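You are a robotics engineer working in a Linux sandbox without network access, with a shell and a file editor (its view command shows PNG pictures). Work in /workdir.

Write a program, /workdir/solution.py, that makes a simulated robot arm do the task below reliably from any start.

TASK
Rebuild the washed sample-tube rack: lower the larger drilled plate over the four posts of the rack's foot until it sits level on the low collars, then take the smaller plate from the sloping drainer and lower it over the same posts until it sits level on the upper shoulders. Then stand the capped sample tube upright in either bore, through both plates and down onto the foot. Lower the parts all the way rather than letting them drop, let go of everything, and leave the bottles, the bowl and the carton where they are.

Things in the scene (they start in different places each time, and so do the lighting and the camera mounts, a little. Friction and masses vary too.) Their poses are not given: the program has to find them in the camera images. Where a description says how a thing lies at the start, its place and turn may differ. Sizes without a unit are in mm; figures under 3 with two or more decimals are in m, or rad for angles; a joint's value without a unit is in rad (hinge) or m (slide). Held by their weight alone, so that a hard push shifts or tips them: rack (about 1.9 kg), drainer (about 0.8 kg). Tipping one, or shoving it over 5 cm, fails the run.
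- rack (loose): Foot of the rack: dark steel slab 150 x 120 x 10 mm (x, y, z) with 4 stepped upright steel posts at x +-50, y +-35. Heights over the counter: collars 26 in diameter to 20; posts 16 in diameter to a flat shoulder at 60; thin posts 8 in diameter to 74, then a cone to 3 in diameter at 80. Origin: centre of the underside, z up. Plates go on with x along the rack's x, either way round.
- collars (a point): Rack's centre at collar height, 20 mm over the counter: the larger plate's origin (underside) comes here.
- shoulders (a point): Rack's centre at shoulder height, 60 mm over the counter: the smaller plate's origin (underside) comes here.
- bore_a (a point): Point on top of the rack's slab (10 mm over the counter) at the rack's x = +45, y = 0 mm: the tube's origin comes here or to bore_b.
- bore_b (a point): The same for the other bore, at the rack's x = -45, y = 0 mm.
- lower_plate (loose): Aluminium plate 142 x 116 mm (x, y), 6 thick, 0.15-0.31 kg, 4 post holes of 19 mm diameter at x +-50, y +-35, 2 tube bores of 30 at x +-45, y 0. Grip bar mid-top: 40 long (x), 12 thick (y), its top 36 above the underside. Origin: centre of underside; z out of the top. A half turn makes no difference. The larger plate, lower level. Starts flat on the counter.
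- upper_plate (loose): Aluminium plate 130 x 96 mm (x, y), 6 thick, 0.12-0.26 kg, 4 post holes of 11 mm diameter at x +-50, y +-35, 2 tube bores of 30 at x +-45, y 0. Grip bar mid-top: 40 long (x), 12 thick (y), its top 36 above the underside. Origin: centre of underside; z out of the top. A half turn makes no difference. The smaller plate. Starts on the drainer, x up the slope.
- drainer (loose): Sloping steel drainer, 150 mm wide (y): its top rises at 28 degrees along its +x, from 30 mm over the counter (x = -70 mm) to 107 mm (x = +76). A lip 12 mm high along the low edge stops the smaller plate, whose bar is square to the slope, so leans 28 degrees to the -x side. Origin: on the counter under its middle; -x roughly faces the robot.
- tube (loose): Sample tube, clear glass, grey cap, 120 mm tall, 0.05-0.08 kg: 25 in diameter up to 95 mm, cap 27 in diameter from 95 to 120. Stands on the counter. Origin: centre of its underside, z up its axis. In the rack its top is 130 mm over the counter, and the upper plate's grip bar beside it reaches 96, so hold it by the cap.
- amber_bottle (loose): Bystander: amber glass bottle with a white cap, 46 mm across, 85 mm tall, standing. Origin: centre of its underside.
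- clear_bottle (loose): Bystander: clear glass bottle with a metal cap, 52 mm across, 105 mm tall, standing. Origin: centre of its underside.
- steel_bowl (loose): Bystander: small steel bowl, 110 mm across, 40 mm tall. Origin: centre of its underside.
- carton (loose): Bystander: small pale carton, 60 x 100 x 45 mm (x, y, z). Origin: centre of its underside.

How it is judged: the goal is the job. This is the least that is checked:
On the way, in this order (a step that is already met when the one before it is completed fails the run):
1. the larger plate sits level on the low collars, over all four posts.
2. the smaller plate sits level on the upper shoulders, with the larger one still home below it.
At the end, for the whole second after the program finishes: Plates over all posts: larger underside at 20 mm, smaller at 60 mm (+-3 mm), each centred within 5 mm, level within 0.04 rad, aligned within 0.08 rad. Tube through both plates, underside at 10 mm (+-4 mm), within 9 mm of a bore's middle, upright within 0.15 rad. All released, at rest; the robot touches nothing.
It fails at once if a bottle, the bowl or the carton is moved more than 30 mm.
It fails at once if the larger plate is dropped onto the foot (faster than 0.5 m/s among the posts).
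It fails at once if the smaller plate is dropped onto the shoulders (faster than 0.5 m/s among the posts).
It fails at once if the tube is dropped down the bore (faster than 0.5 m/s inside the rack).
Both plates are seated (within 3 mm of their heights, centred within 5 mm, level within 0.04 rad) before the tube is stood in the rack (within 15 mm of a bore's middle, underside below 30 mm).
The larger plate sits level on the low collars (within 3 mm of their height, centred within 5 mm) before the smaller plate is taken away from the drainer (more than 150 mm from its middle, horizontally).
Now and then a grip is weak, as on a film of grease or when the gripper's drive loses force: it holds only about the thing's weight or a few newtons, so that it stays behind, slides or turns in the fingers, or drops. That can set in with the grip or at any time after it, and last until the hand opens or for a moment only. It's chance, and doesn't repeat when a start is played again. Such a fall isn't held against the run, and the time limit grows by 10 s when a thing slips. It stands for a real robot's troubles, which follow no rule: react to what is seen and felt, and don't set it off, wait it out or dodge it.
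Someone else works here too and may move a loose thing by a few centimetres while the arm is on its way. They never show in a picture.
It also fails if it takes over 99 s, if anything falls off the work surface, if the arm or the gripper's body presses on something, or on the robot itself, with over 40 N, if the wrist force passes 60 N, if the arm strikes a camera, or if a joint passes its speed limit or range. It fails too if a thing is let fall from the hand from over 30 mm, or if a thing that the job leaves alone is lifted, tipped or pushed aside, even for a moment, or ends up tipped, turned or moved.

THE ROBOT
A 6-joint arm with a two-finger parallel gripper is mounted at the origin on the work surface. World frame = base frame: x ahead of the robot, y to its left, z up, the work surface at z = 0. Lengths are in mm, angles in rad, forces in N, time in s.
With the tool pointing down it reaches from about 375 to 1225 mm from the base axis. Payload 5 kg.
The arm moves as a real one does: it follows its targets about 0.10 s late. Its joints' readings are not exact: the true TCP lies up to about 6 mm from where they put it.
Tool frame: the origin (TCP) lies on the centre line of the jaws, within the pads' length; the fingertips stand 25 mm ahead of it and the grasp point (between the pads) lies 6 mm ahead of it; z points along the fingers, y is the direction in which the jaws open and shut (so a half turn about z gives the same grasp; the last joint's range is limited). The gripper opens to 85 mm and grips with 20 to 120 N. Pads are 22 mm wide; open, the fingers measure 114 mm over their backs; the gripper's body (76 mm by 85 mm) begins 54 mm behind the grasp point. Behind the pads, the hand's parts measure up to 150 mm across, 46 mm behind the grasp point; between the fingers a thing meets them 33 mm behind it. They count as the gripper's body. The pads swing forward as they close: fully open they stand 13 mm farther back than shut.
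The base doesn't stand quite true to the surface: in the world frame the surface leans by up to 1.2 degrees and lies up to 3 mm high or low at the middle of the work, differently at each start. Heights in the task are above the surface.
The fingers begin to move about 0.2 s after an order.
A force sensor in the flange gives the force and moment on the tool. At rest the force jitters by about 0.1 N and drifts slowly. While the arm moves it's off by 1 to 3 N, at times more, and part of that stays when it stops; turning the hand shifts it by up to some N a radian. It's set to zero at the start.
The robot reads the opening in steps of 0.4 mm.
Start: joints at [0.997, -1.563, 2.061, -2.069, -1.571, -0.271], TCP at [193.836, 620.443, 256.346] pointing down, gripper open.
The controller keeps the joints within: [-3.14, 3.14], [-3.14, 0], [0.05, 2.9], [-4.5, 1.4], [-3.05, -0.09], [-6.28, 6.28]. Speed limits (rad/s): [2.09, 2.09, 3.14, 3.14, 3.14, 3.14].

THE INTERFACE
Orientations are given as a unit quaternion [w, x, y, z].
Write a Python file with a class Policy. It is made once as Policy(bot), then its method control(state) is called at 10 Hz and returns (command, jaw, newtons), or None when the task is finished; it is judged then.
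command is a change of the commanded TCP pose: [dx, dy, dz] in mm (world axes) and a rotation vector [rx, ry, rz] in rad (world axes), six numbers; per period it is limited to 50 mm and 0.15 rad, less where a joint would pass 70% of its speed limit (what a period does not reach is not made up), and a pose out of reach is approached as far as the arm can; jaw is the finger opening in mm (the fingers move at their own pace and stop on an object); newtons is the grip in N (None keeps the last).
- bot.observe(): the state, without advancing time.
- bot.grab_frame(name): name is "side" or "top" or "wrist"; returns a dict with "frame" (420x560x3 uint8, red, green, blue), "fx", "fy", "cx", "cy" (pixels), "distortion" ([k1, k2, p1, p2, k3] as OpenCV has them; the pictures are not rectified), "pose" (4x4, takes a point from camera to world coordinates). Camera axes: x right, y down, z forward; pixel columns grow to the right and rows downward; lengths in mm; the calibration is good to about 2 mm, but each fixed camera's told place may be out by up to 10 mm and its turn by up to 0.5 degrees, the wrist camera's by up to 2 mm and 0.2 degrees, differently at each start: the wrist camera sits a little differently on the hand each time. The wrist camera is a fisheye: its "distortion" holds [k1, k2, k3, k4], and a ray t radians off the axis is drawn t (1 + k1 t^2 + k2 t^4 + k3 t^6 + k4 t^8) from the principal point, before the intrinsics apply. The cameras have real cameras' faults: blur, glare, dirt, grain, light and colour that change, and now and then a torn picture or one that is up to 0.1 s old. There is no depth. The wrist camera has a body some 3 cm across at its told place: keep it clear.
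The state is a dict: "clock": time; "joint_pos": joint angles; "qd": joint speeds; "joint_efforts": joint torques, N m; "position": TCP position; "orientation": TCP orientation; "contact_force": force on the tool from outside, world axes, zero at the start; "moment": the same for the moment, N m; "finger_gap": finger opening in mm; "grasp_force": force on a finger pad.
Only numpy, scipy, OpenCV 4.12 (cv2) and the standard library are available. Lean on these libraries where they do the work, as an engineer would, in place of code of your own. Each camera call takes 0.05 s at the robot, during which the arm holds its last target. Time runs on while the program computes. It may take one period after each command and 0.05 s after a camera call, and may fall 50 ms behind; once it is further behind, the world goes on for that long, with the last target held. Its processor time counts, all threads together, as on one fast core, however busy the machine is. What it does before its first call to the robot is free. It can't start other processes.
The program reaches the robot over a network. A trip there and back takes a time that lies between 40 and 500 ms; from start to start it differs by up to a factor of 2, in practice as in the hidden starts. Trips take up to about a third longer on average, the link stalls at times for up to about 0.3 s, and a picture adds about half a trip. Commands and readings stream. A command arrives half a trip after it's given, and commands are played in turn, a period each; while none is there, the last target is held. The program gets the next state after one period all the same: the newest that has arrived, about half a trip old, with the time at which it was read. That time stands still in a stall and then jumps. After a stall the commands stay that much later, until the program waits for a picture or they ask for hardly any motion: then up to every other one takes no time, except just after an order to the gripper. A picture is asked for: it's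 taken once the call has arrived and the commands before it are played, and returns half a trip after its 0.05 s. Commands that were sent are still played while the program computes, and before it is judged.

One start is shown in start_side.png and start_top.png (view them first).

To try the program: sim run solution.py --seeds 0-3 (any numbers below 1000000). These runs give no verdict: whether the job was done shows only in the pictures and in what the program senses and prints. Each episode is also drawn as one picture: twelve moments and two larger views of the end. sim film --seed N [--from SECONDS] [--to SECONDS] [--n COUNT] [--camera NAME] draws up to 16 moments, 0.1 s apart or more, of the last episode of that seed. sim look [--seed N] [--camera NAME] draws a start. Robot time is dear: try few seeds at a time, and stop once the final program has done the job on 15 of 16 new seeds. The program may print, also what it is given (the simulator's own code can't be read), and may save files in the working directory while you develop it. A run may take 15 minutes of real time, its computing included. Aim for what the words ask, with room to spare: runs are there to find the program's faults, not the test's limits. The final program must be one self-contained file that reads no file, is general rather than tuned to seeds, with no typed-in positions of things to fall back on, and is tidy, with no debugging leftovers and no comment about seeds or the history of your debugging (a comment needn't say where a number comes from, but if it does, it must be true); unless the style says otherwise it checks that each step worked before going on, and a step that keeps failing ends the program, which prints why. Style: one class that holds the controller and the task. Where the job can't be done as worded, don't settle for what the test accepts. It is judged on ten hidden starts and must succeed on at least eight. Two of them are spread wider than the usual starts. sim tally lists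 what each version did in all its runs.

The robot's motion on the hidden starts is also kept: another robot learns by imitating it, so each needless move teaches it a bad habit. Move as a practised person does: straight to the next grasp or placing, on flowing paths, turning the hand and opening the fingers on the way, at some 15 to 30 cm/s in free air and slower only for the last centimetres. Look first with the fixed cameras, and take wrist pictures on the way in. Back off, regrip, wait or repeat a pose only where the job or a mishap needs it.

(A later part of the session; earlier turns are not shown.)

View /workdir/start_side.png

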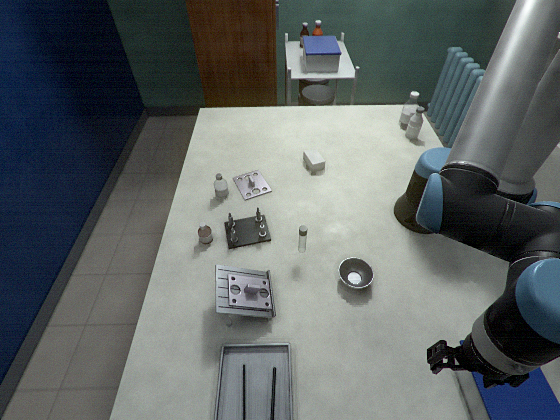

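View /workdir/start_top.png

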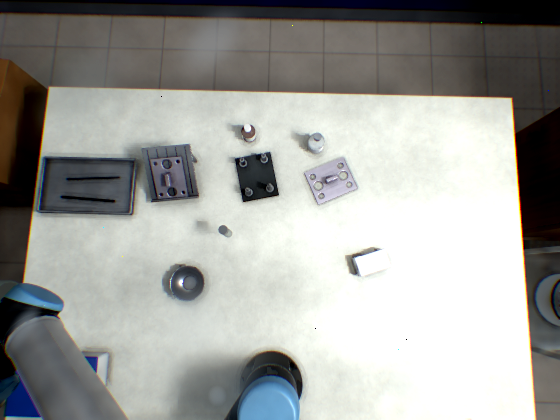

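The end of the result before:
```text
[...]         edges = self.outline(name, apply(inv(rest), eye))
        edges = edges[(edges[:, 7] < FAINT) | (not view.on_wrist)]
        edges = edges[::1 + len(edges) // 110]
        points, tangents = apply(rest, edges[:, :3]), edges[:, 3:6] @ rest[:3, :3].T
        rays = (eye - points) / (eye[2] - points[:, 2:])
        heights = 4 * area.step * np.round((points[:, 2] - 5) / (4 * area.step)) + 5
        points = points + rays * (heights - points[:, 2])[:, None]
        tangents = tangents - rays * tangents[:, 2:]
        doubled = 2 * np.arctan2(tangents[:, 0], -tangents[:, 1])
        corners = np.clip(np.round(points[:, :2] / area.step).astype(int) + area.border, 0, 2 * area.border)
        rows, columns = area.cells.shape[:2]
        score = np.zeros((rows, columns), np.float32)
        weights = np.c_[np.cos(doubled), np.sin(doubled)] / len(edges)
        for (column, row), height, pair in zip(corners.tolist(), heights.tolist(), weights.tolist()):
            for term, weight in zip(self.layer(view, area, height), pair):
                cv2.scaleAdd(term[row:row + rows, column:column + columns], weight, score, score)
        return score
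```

```bash
cd /workdir && sim film --seed 104 --n 2 --camera top; python -c "
import cv2,glob,os
f=max(glob.glob('pics/*'),key=os.path.getmtime);print(f,cv2.imread(f).shape)"
```

View /workdir/pics/film_65_104.png

```text
picture: /workdir/pics/part_3_104.png
pics/part_3_104.png (450, 1200, 3)
```

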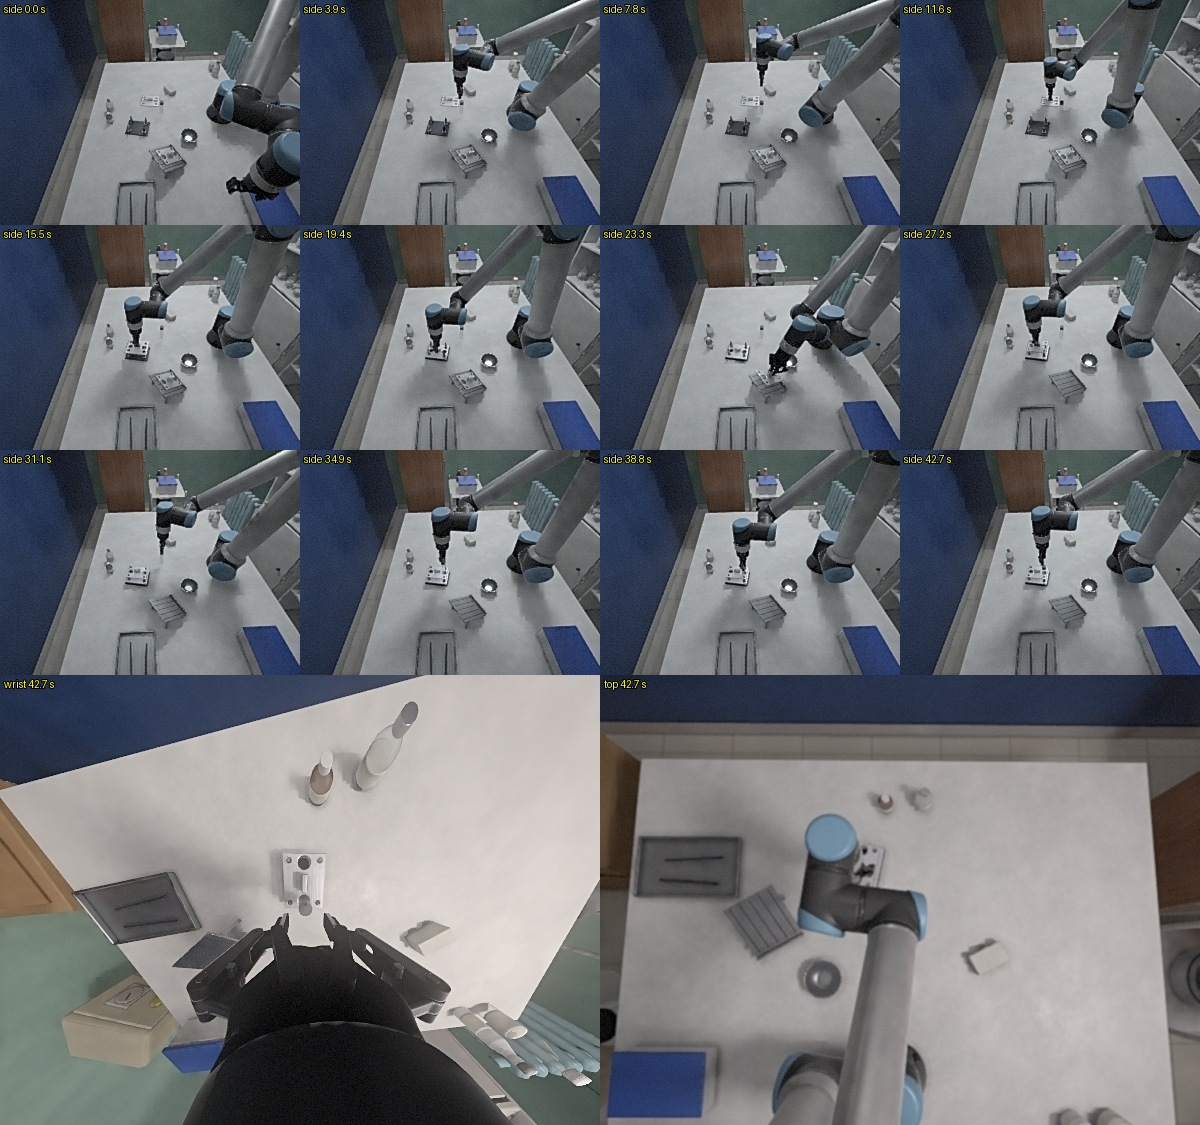

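```bash
cd /workdir && rm -f fl.txt; for s in $(seq 100 115); do for c in top side; do echo "$s $c $(sim film --seed $s --n 2 --camera $c)" >> fl.txt; done; done
cat > df.py <<'E'
import cv2,numpy as np
for cam in ('top','side'):
    ims=[]
    for l in open('fl.txt'):
        s,c,_,f=l.split()
        if c!=cam: continue
        im=cv2.imread(f,0).astype(np.float32);a,b=im[:,:600],im[:,600:]
        b*=np.median(a[150:350,150:400])/np.median(b[150:350,150:400])
        t=np.clip(np.dstack([b,b,a]),0,255).astype(np.uint8)
        t=np.ascontiguousarray(t[60:400,60:520] if cam=='top' else cv2.resize(t[130:400,150:450],None,fx=1.5,fy=1.5))
        cv2.putText(t,s,(4,18),0,.6,(0,255,255),2);ims.append(t)
    cv2.imwrite(f'd_{cam}.png',np.vstack([np.hstack(ims[i:i+4]) for i in range(0,len(ims),4)]))
E
python df.py
```

View /workdir/d_side.png

View /workdir/d_top.png

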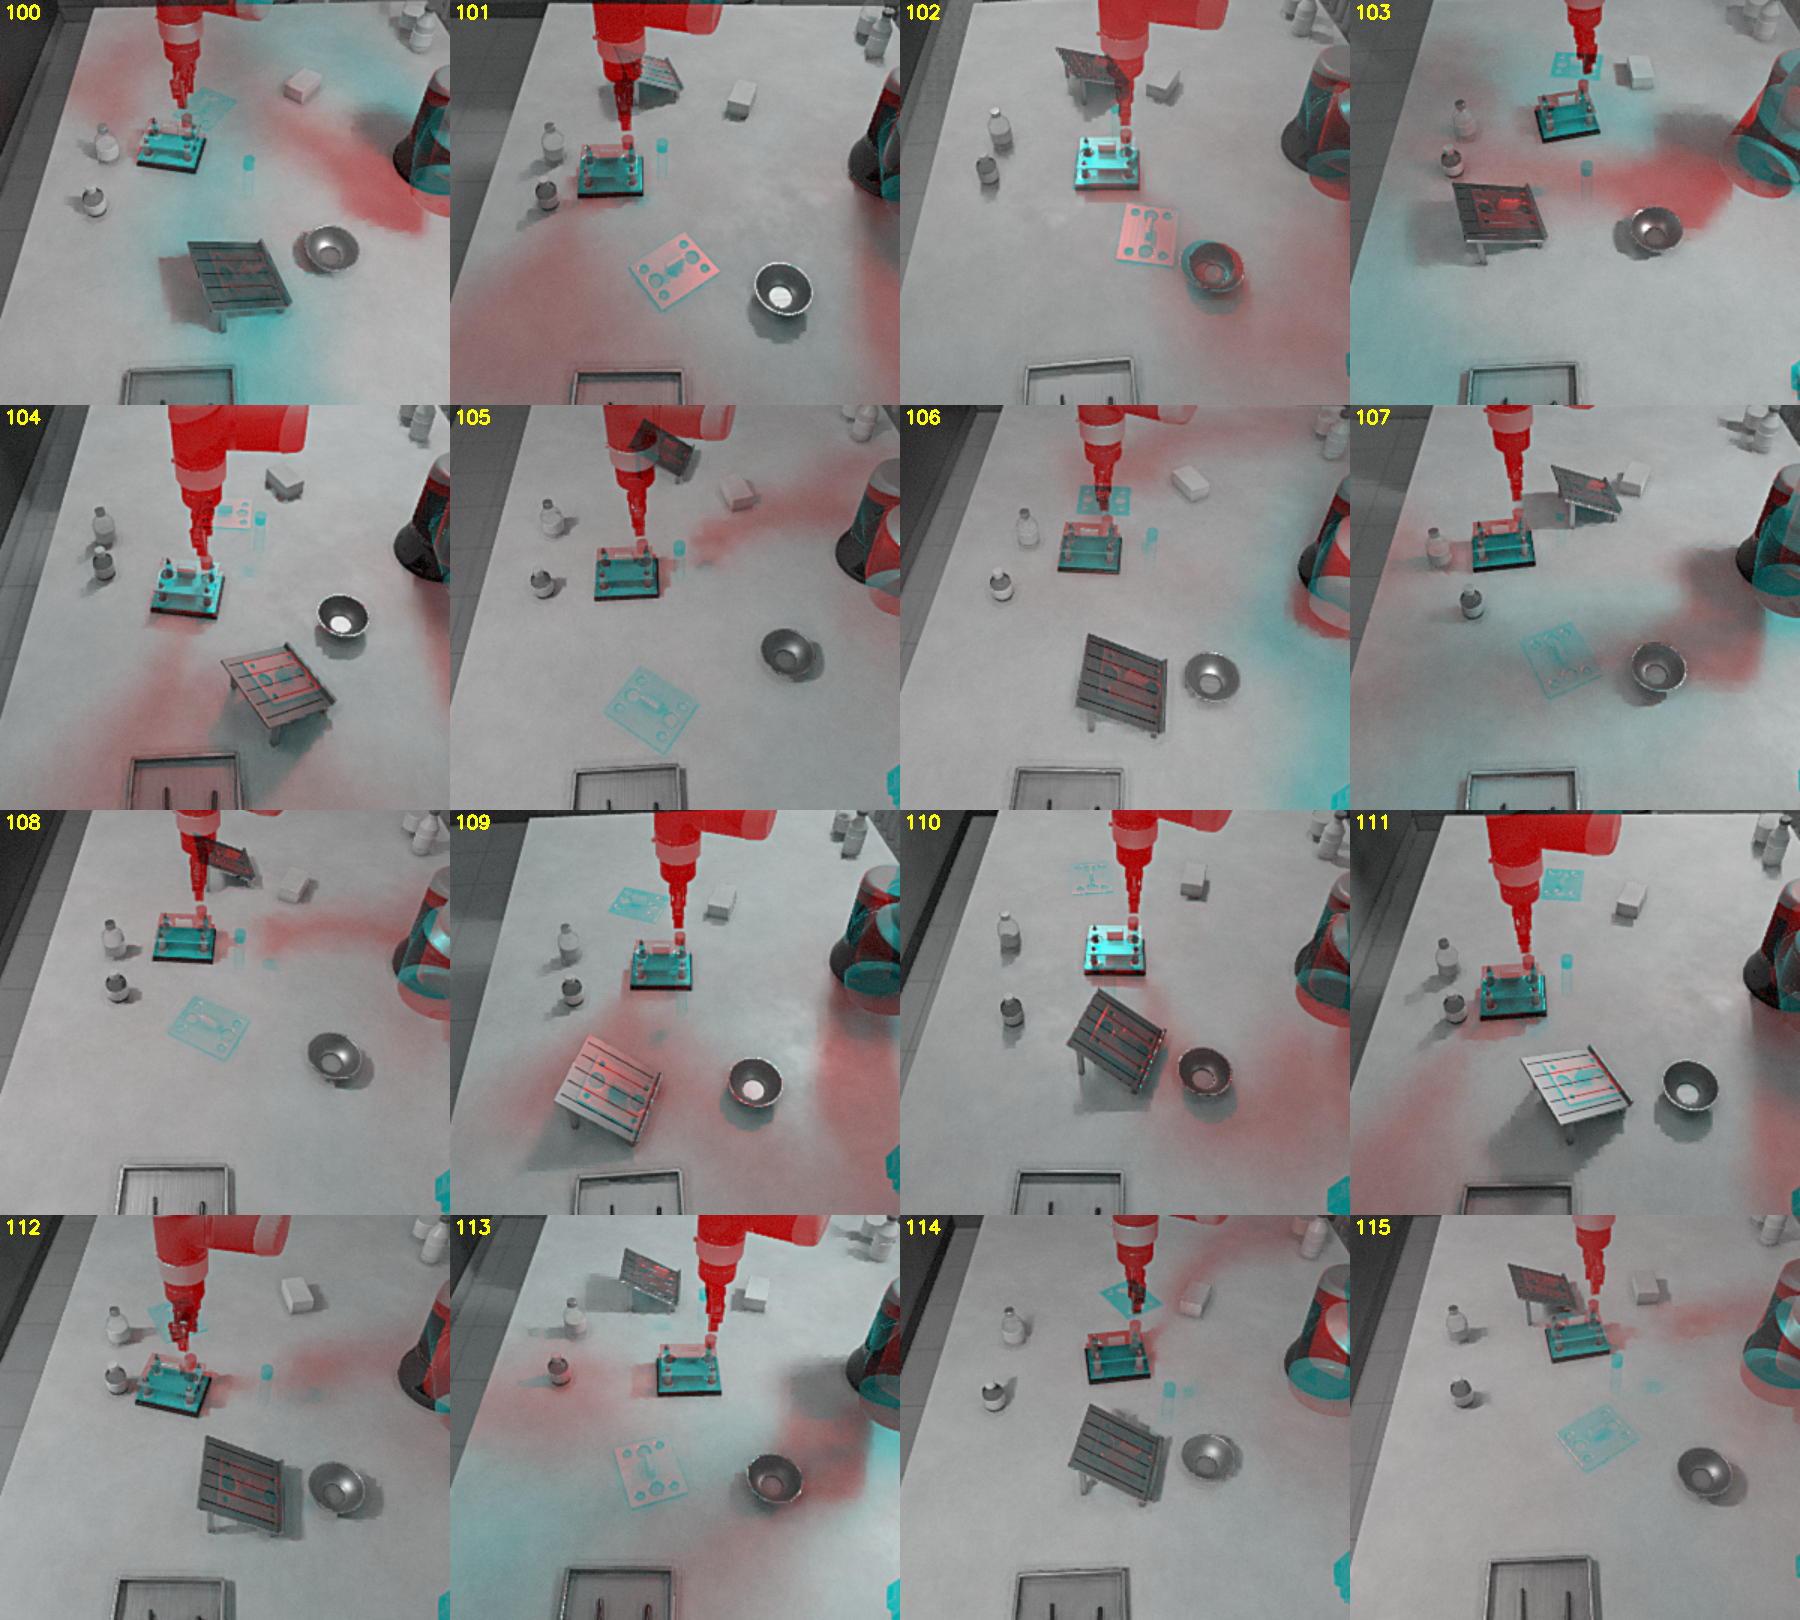

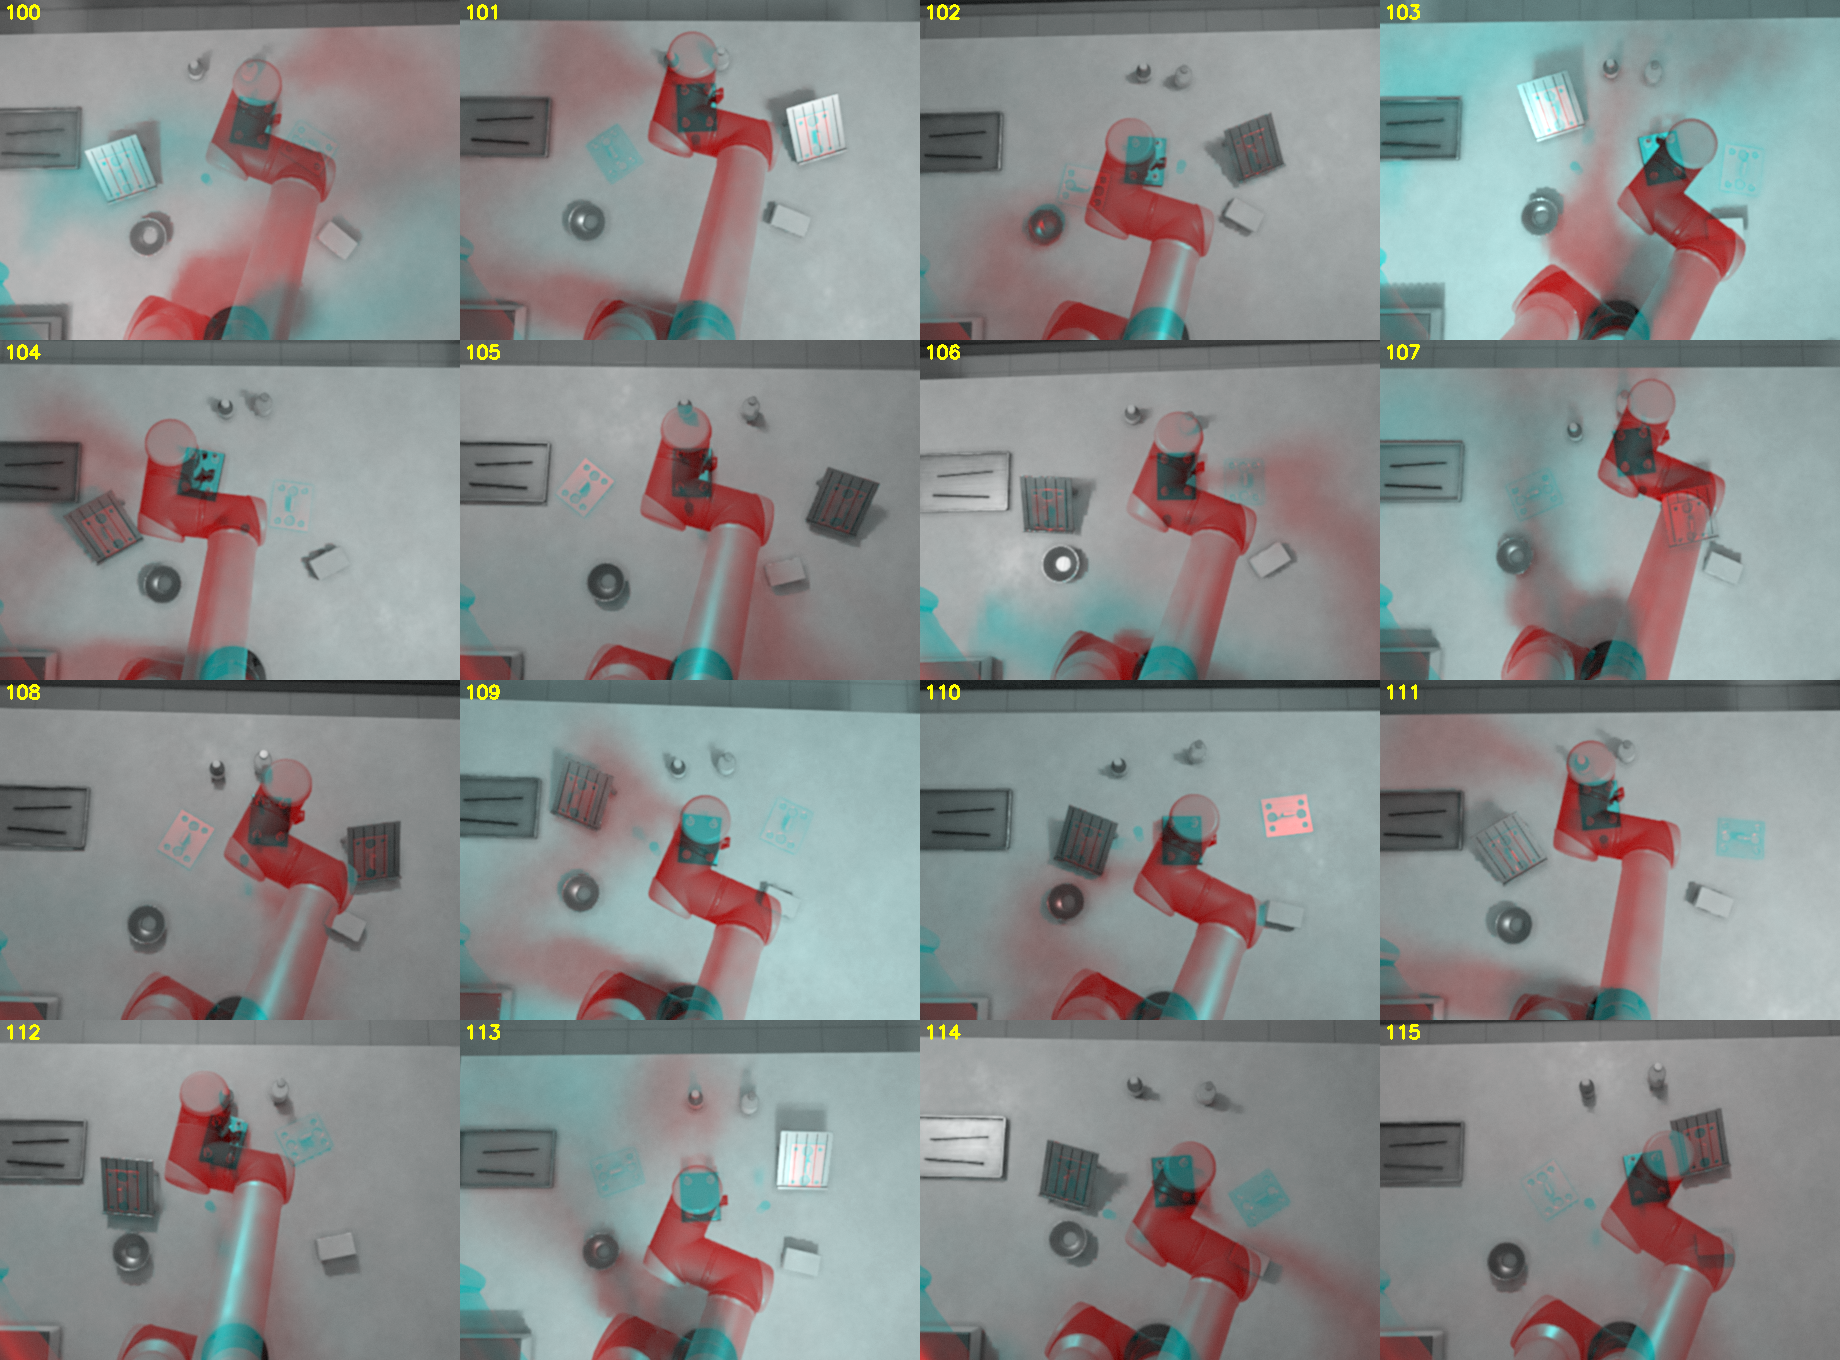

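```bash
cd /workdir && rm -f g.txt; for t in "0 3.5" "4.2 4.6" "4.9 5.1" "5.3 5.5" "5.7 5.9" "6.2 9"; do set -- $t; sim film --seed 102 --from $1 --to $2 --n 2 --camera side >> g.txt; done; sim film --seed 102 --from 2.4 --to 6.8 --n 12 --camera wrist | tee g2.txt
python -c "
import cv2,numpy as np
ims=[]
for l in open('g.txt'):
    im=cv2.imread(l.split()[-1])
    for a in (im[:,:600],im[:,600:]):
        t=cv2.resize(a[230:340,280:400],None,fx=4,fy=4,interpolation=cv2.INTER_CUBIC);t[:16,:90]=a[:16,:90];ims.append(t)
cv2.imwrite('m.png',np.vstack([np.hstack(ims[i:i+4]) for i in range(0,12,4)]))
cv2.imwrite('m0.png',cv2.imread(open('g2.txt').read().split()[-1]))"
```

View /workdir/m.png

View /workdir/m0.png

```text
picture: /workdir/pics/part_42_102.png
```

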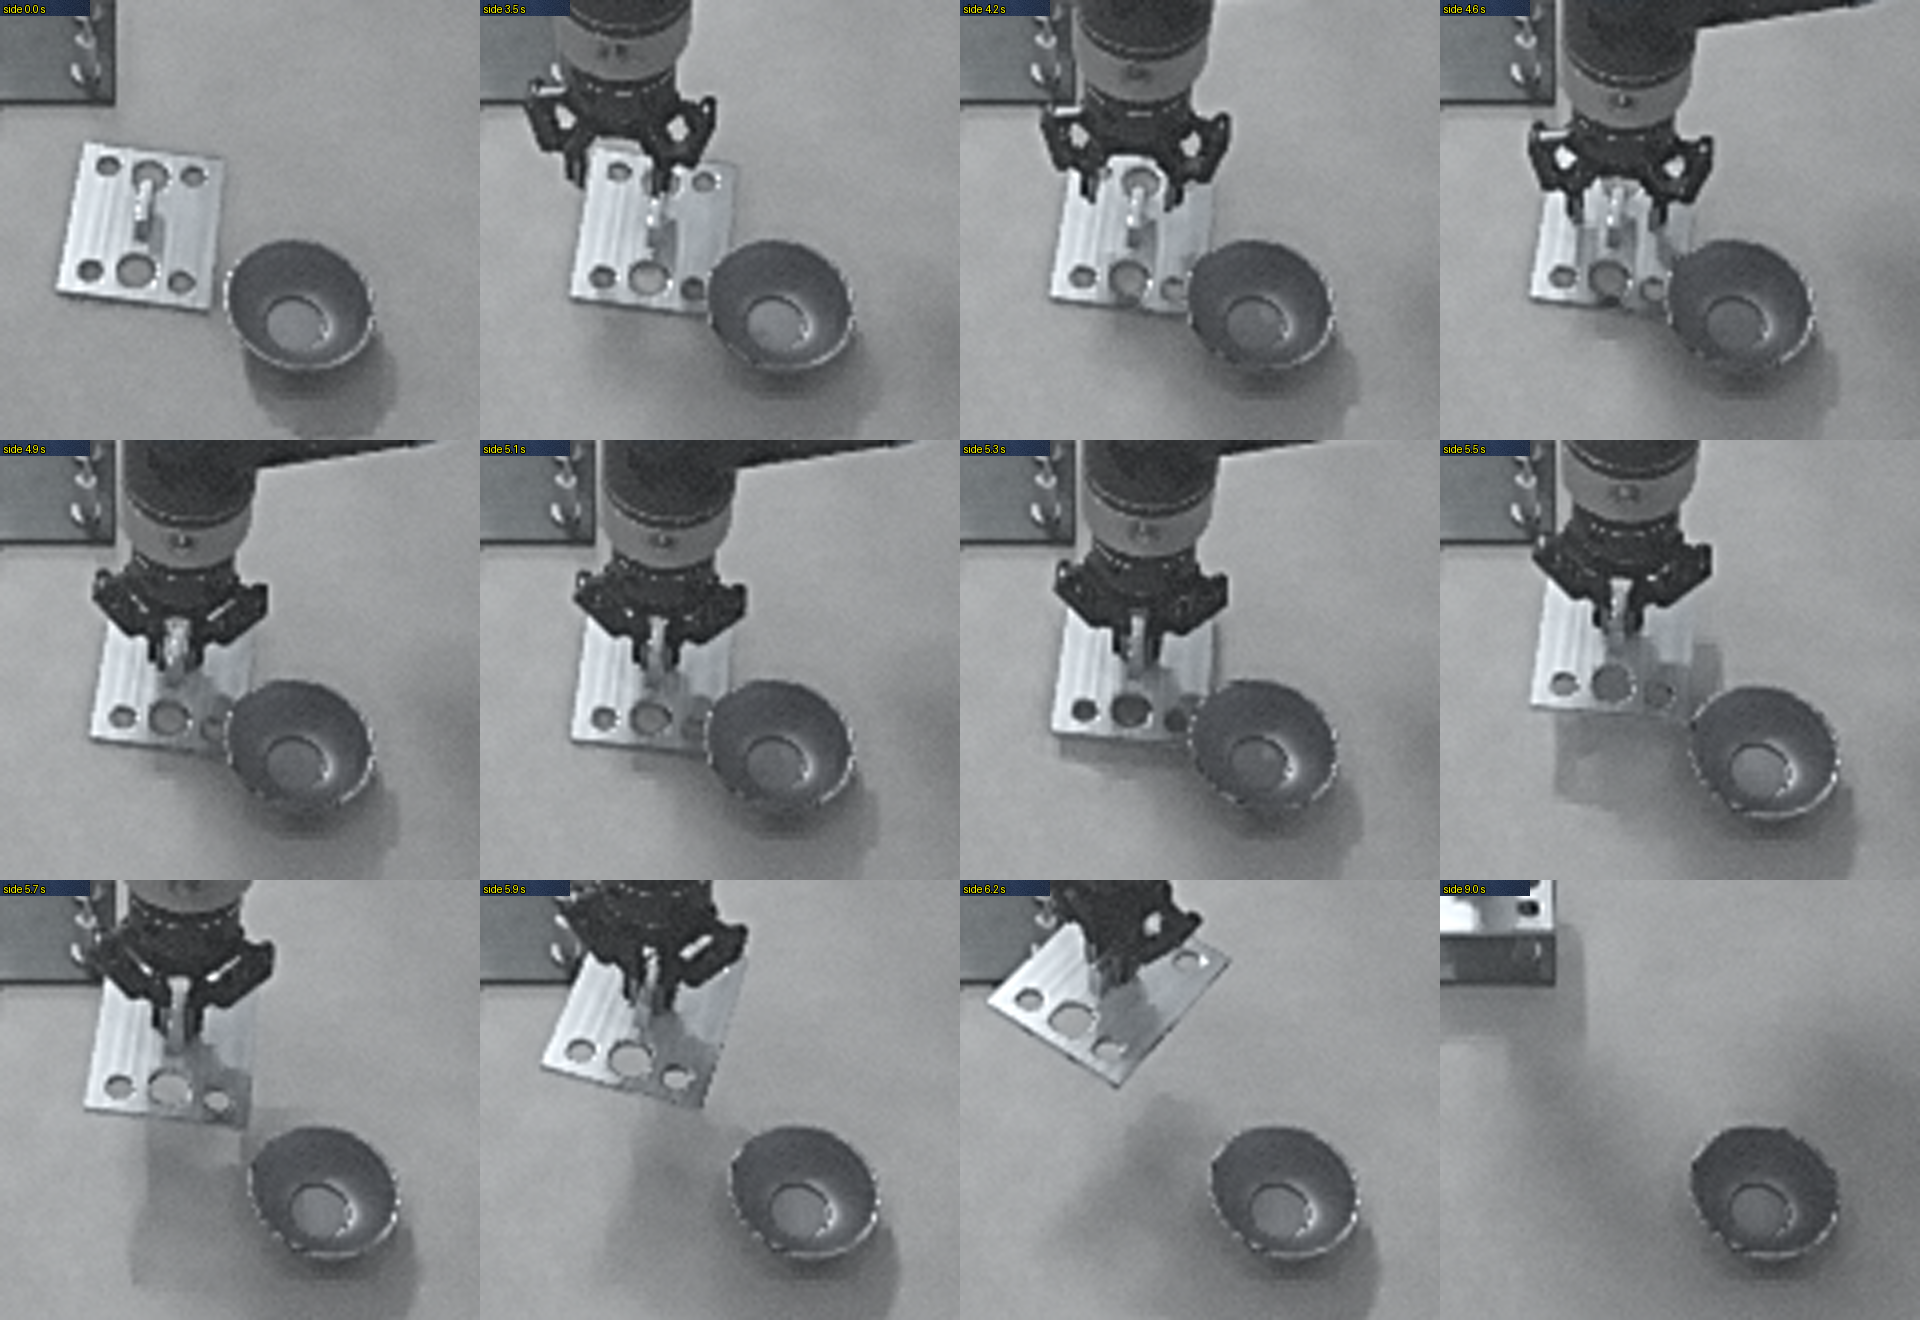

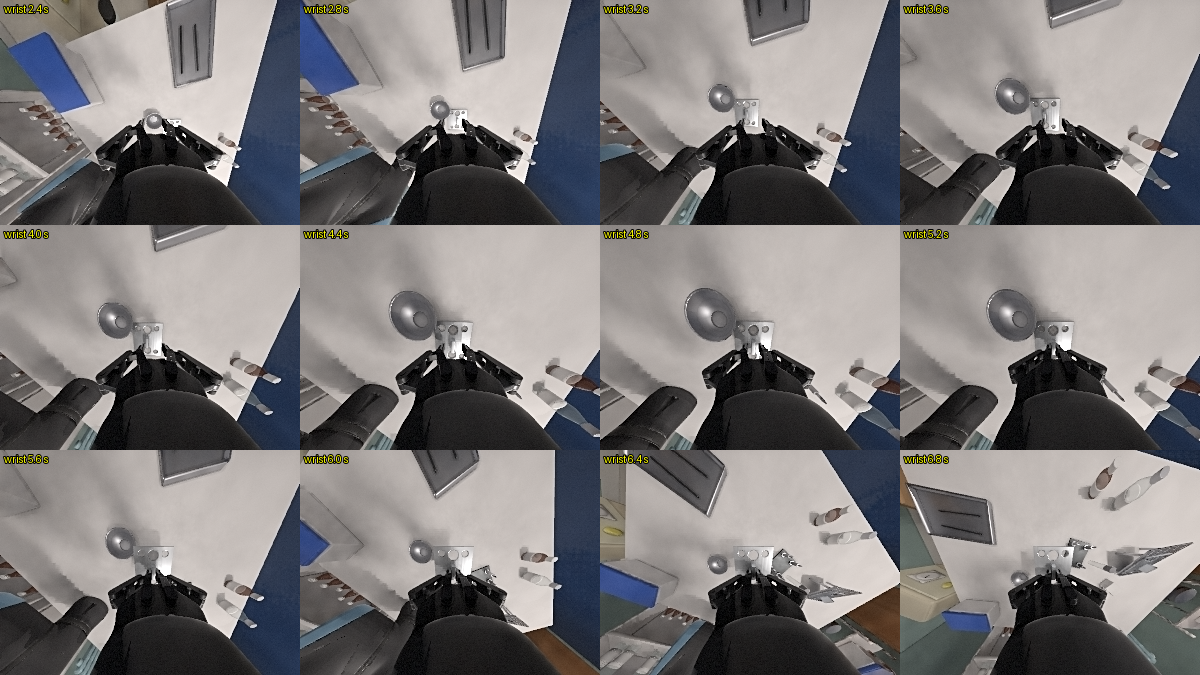

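```bash
cd /workdir && rm -f g.txt; for t in "0 12" "14 15" "16 17" "18 19" "20 21" "23 40"; do set -- $t; sim film --seed 110 --from $1 --to $2 --n 2 --camera side >> g.txt; done
python -c "
import cv2,numpy as np
ims=[];ref=None
for l in open('g.txt'):
    im=cv2.imread(l.split()[-1])
    for a in (im[:,:600],im[:,600:]):
        g=cv2.cvtColor(a,6).astype(np.float32)
        if ref is None: ref=g
        r=cv2.matchTemplate(g[280:335,326:381],ref[286:329,332:375],cv2.TM_CCOEFF_NORMED);print(np.subtract(cv2.minMaxLoc(r)[3],6),round(float(r.max()),2))
        t=cv2.resize(a[230:340,260:380],None,fx=4,fy=4,interpolation=cv2.INTER_CUBIC);t[:16,:90]=a[:16,:90];ims.append(t)
cv2.imwrite('m.png',np.vstack([np.hstack(ims[i:i+4]) for i in range(0,12,4)]))"
```

View /workdir/m.png

```text
[0 0] 1.0
[0 0] 0.89
[0 0] 0.89
[0 0] 0.89
[0 0] 0.89
[0 0] 0.89
[0 0] 0.97
[0 0] 0.98
[0 0] 0.99
[0 0] 0.98
[0 0] 0.88
[0 0] 0.92
```

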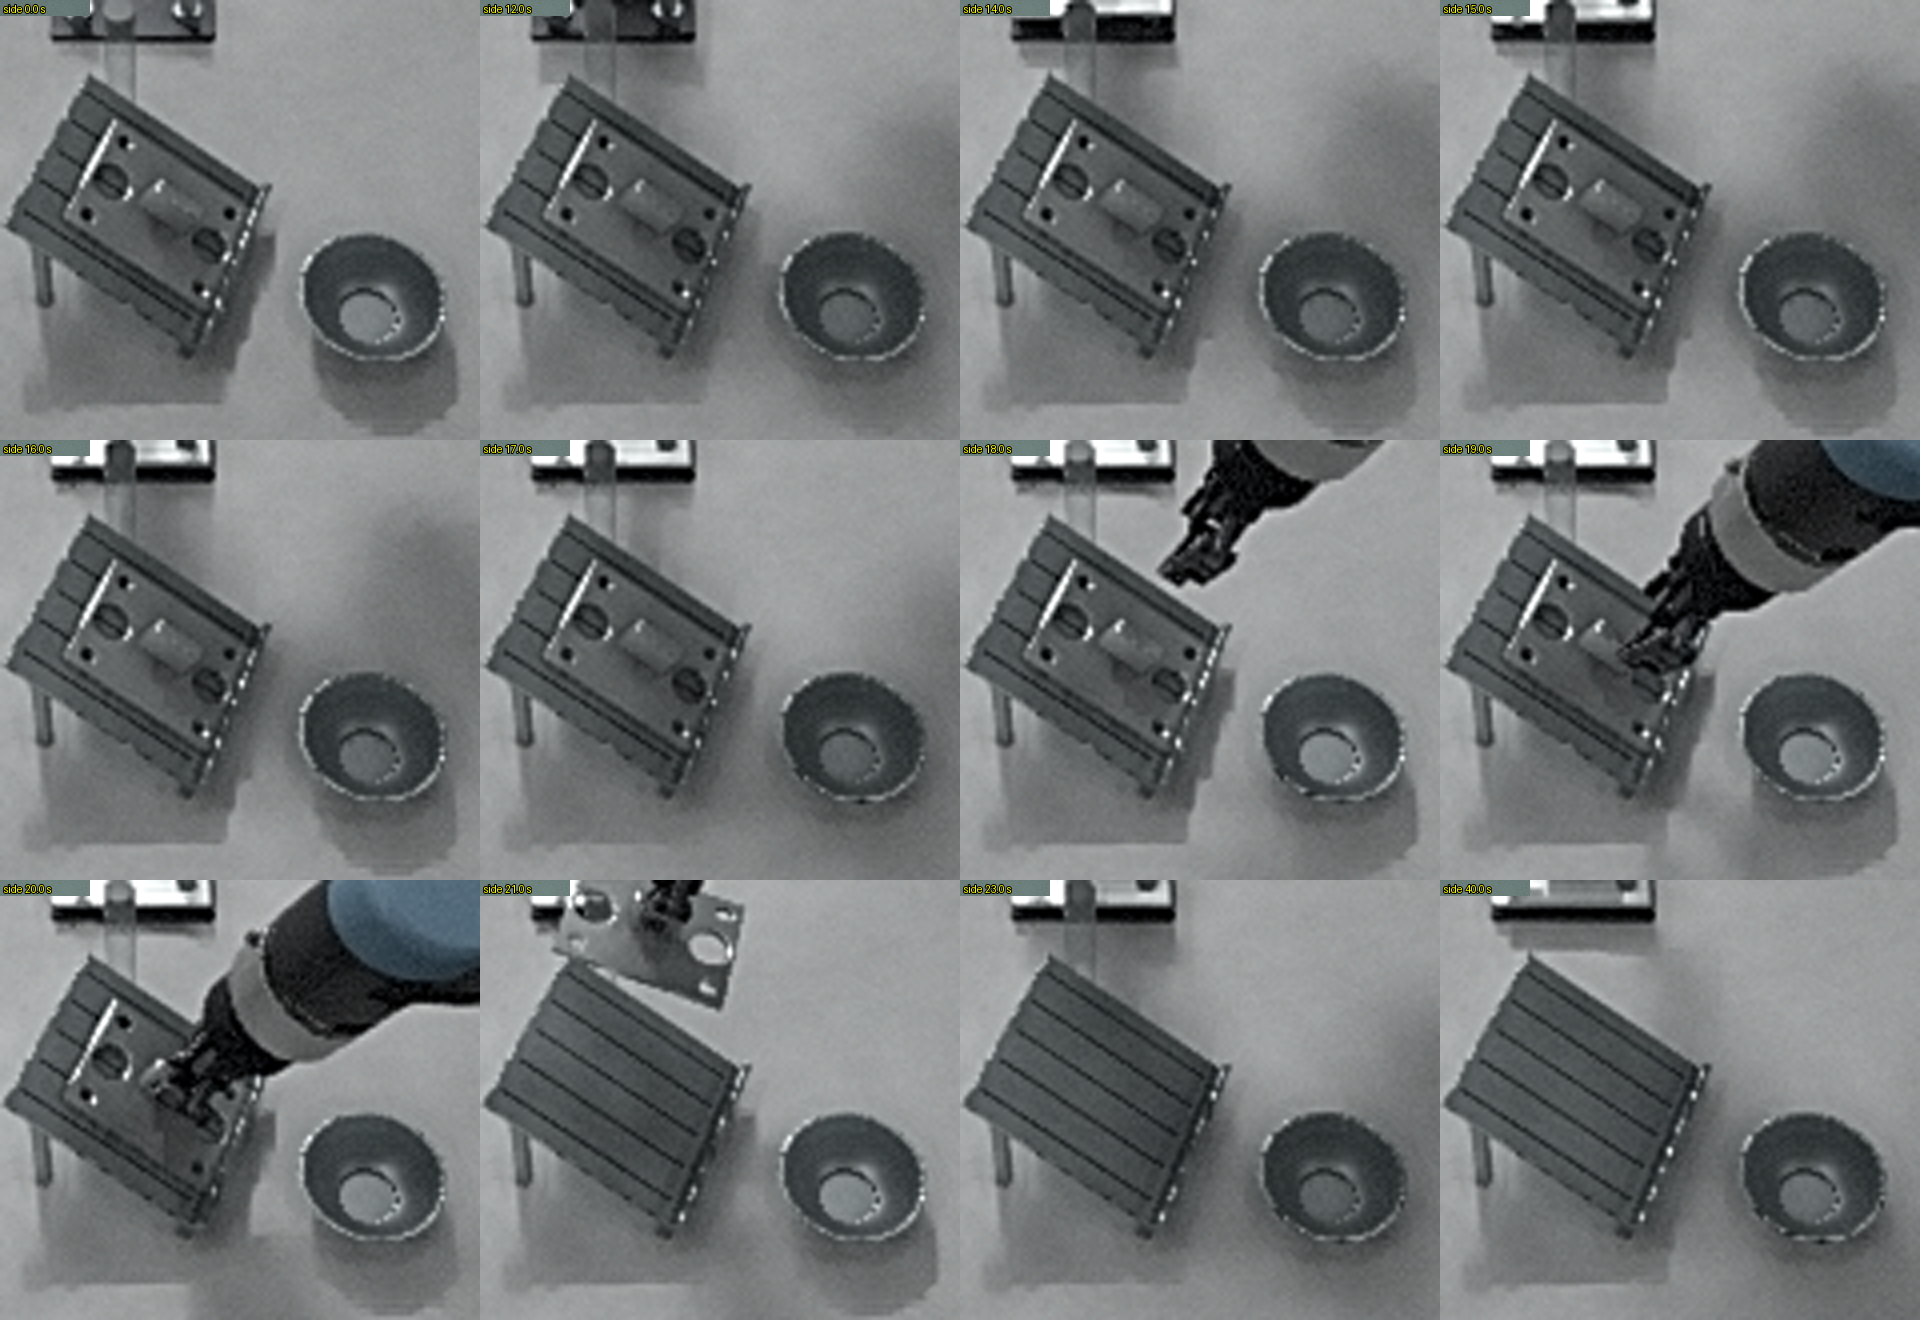

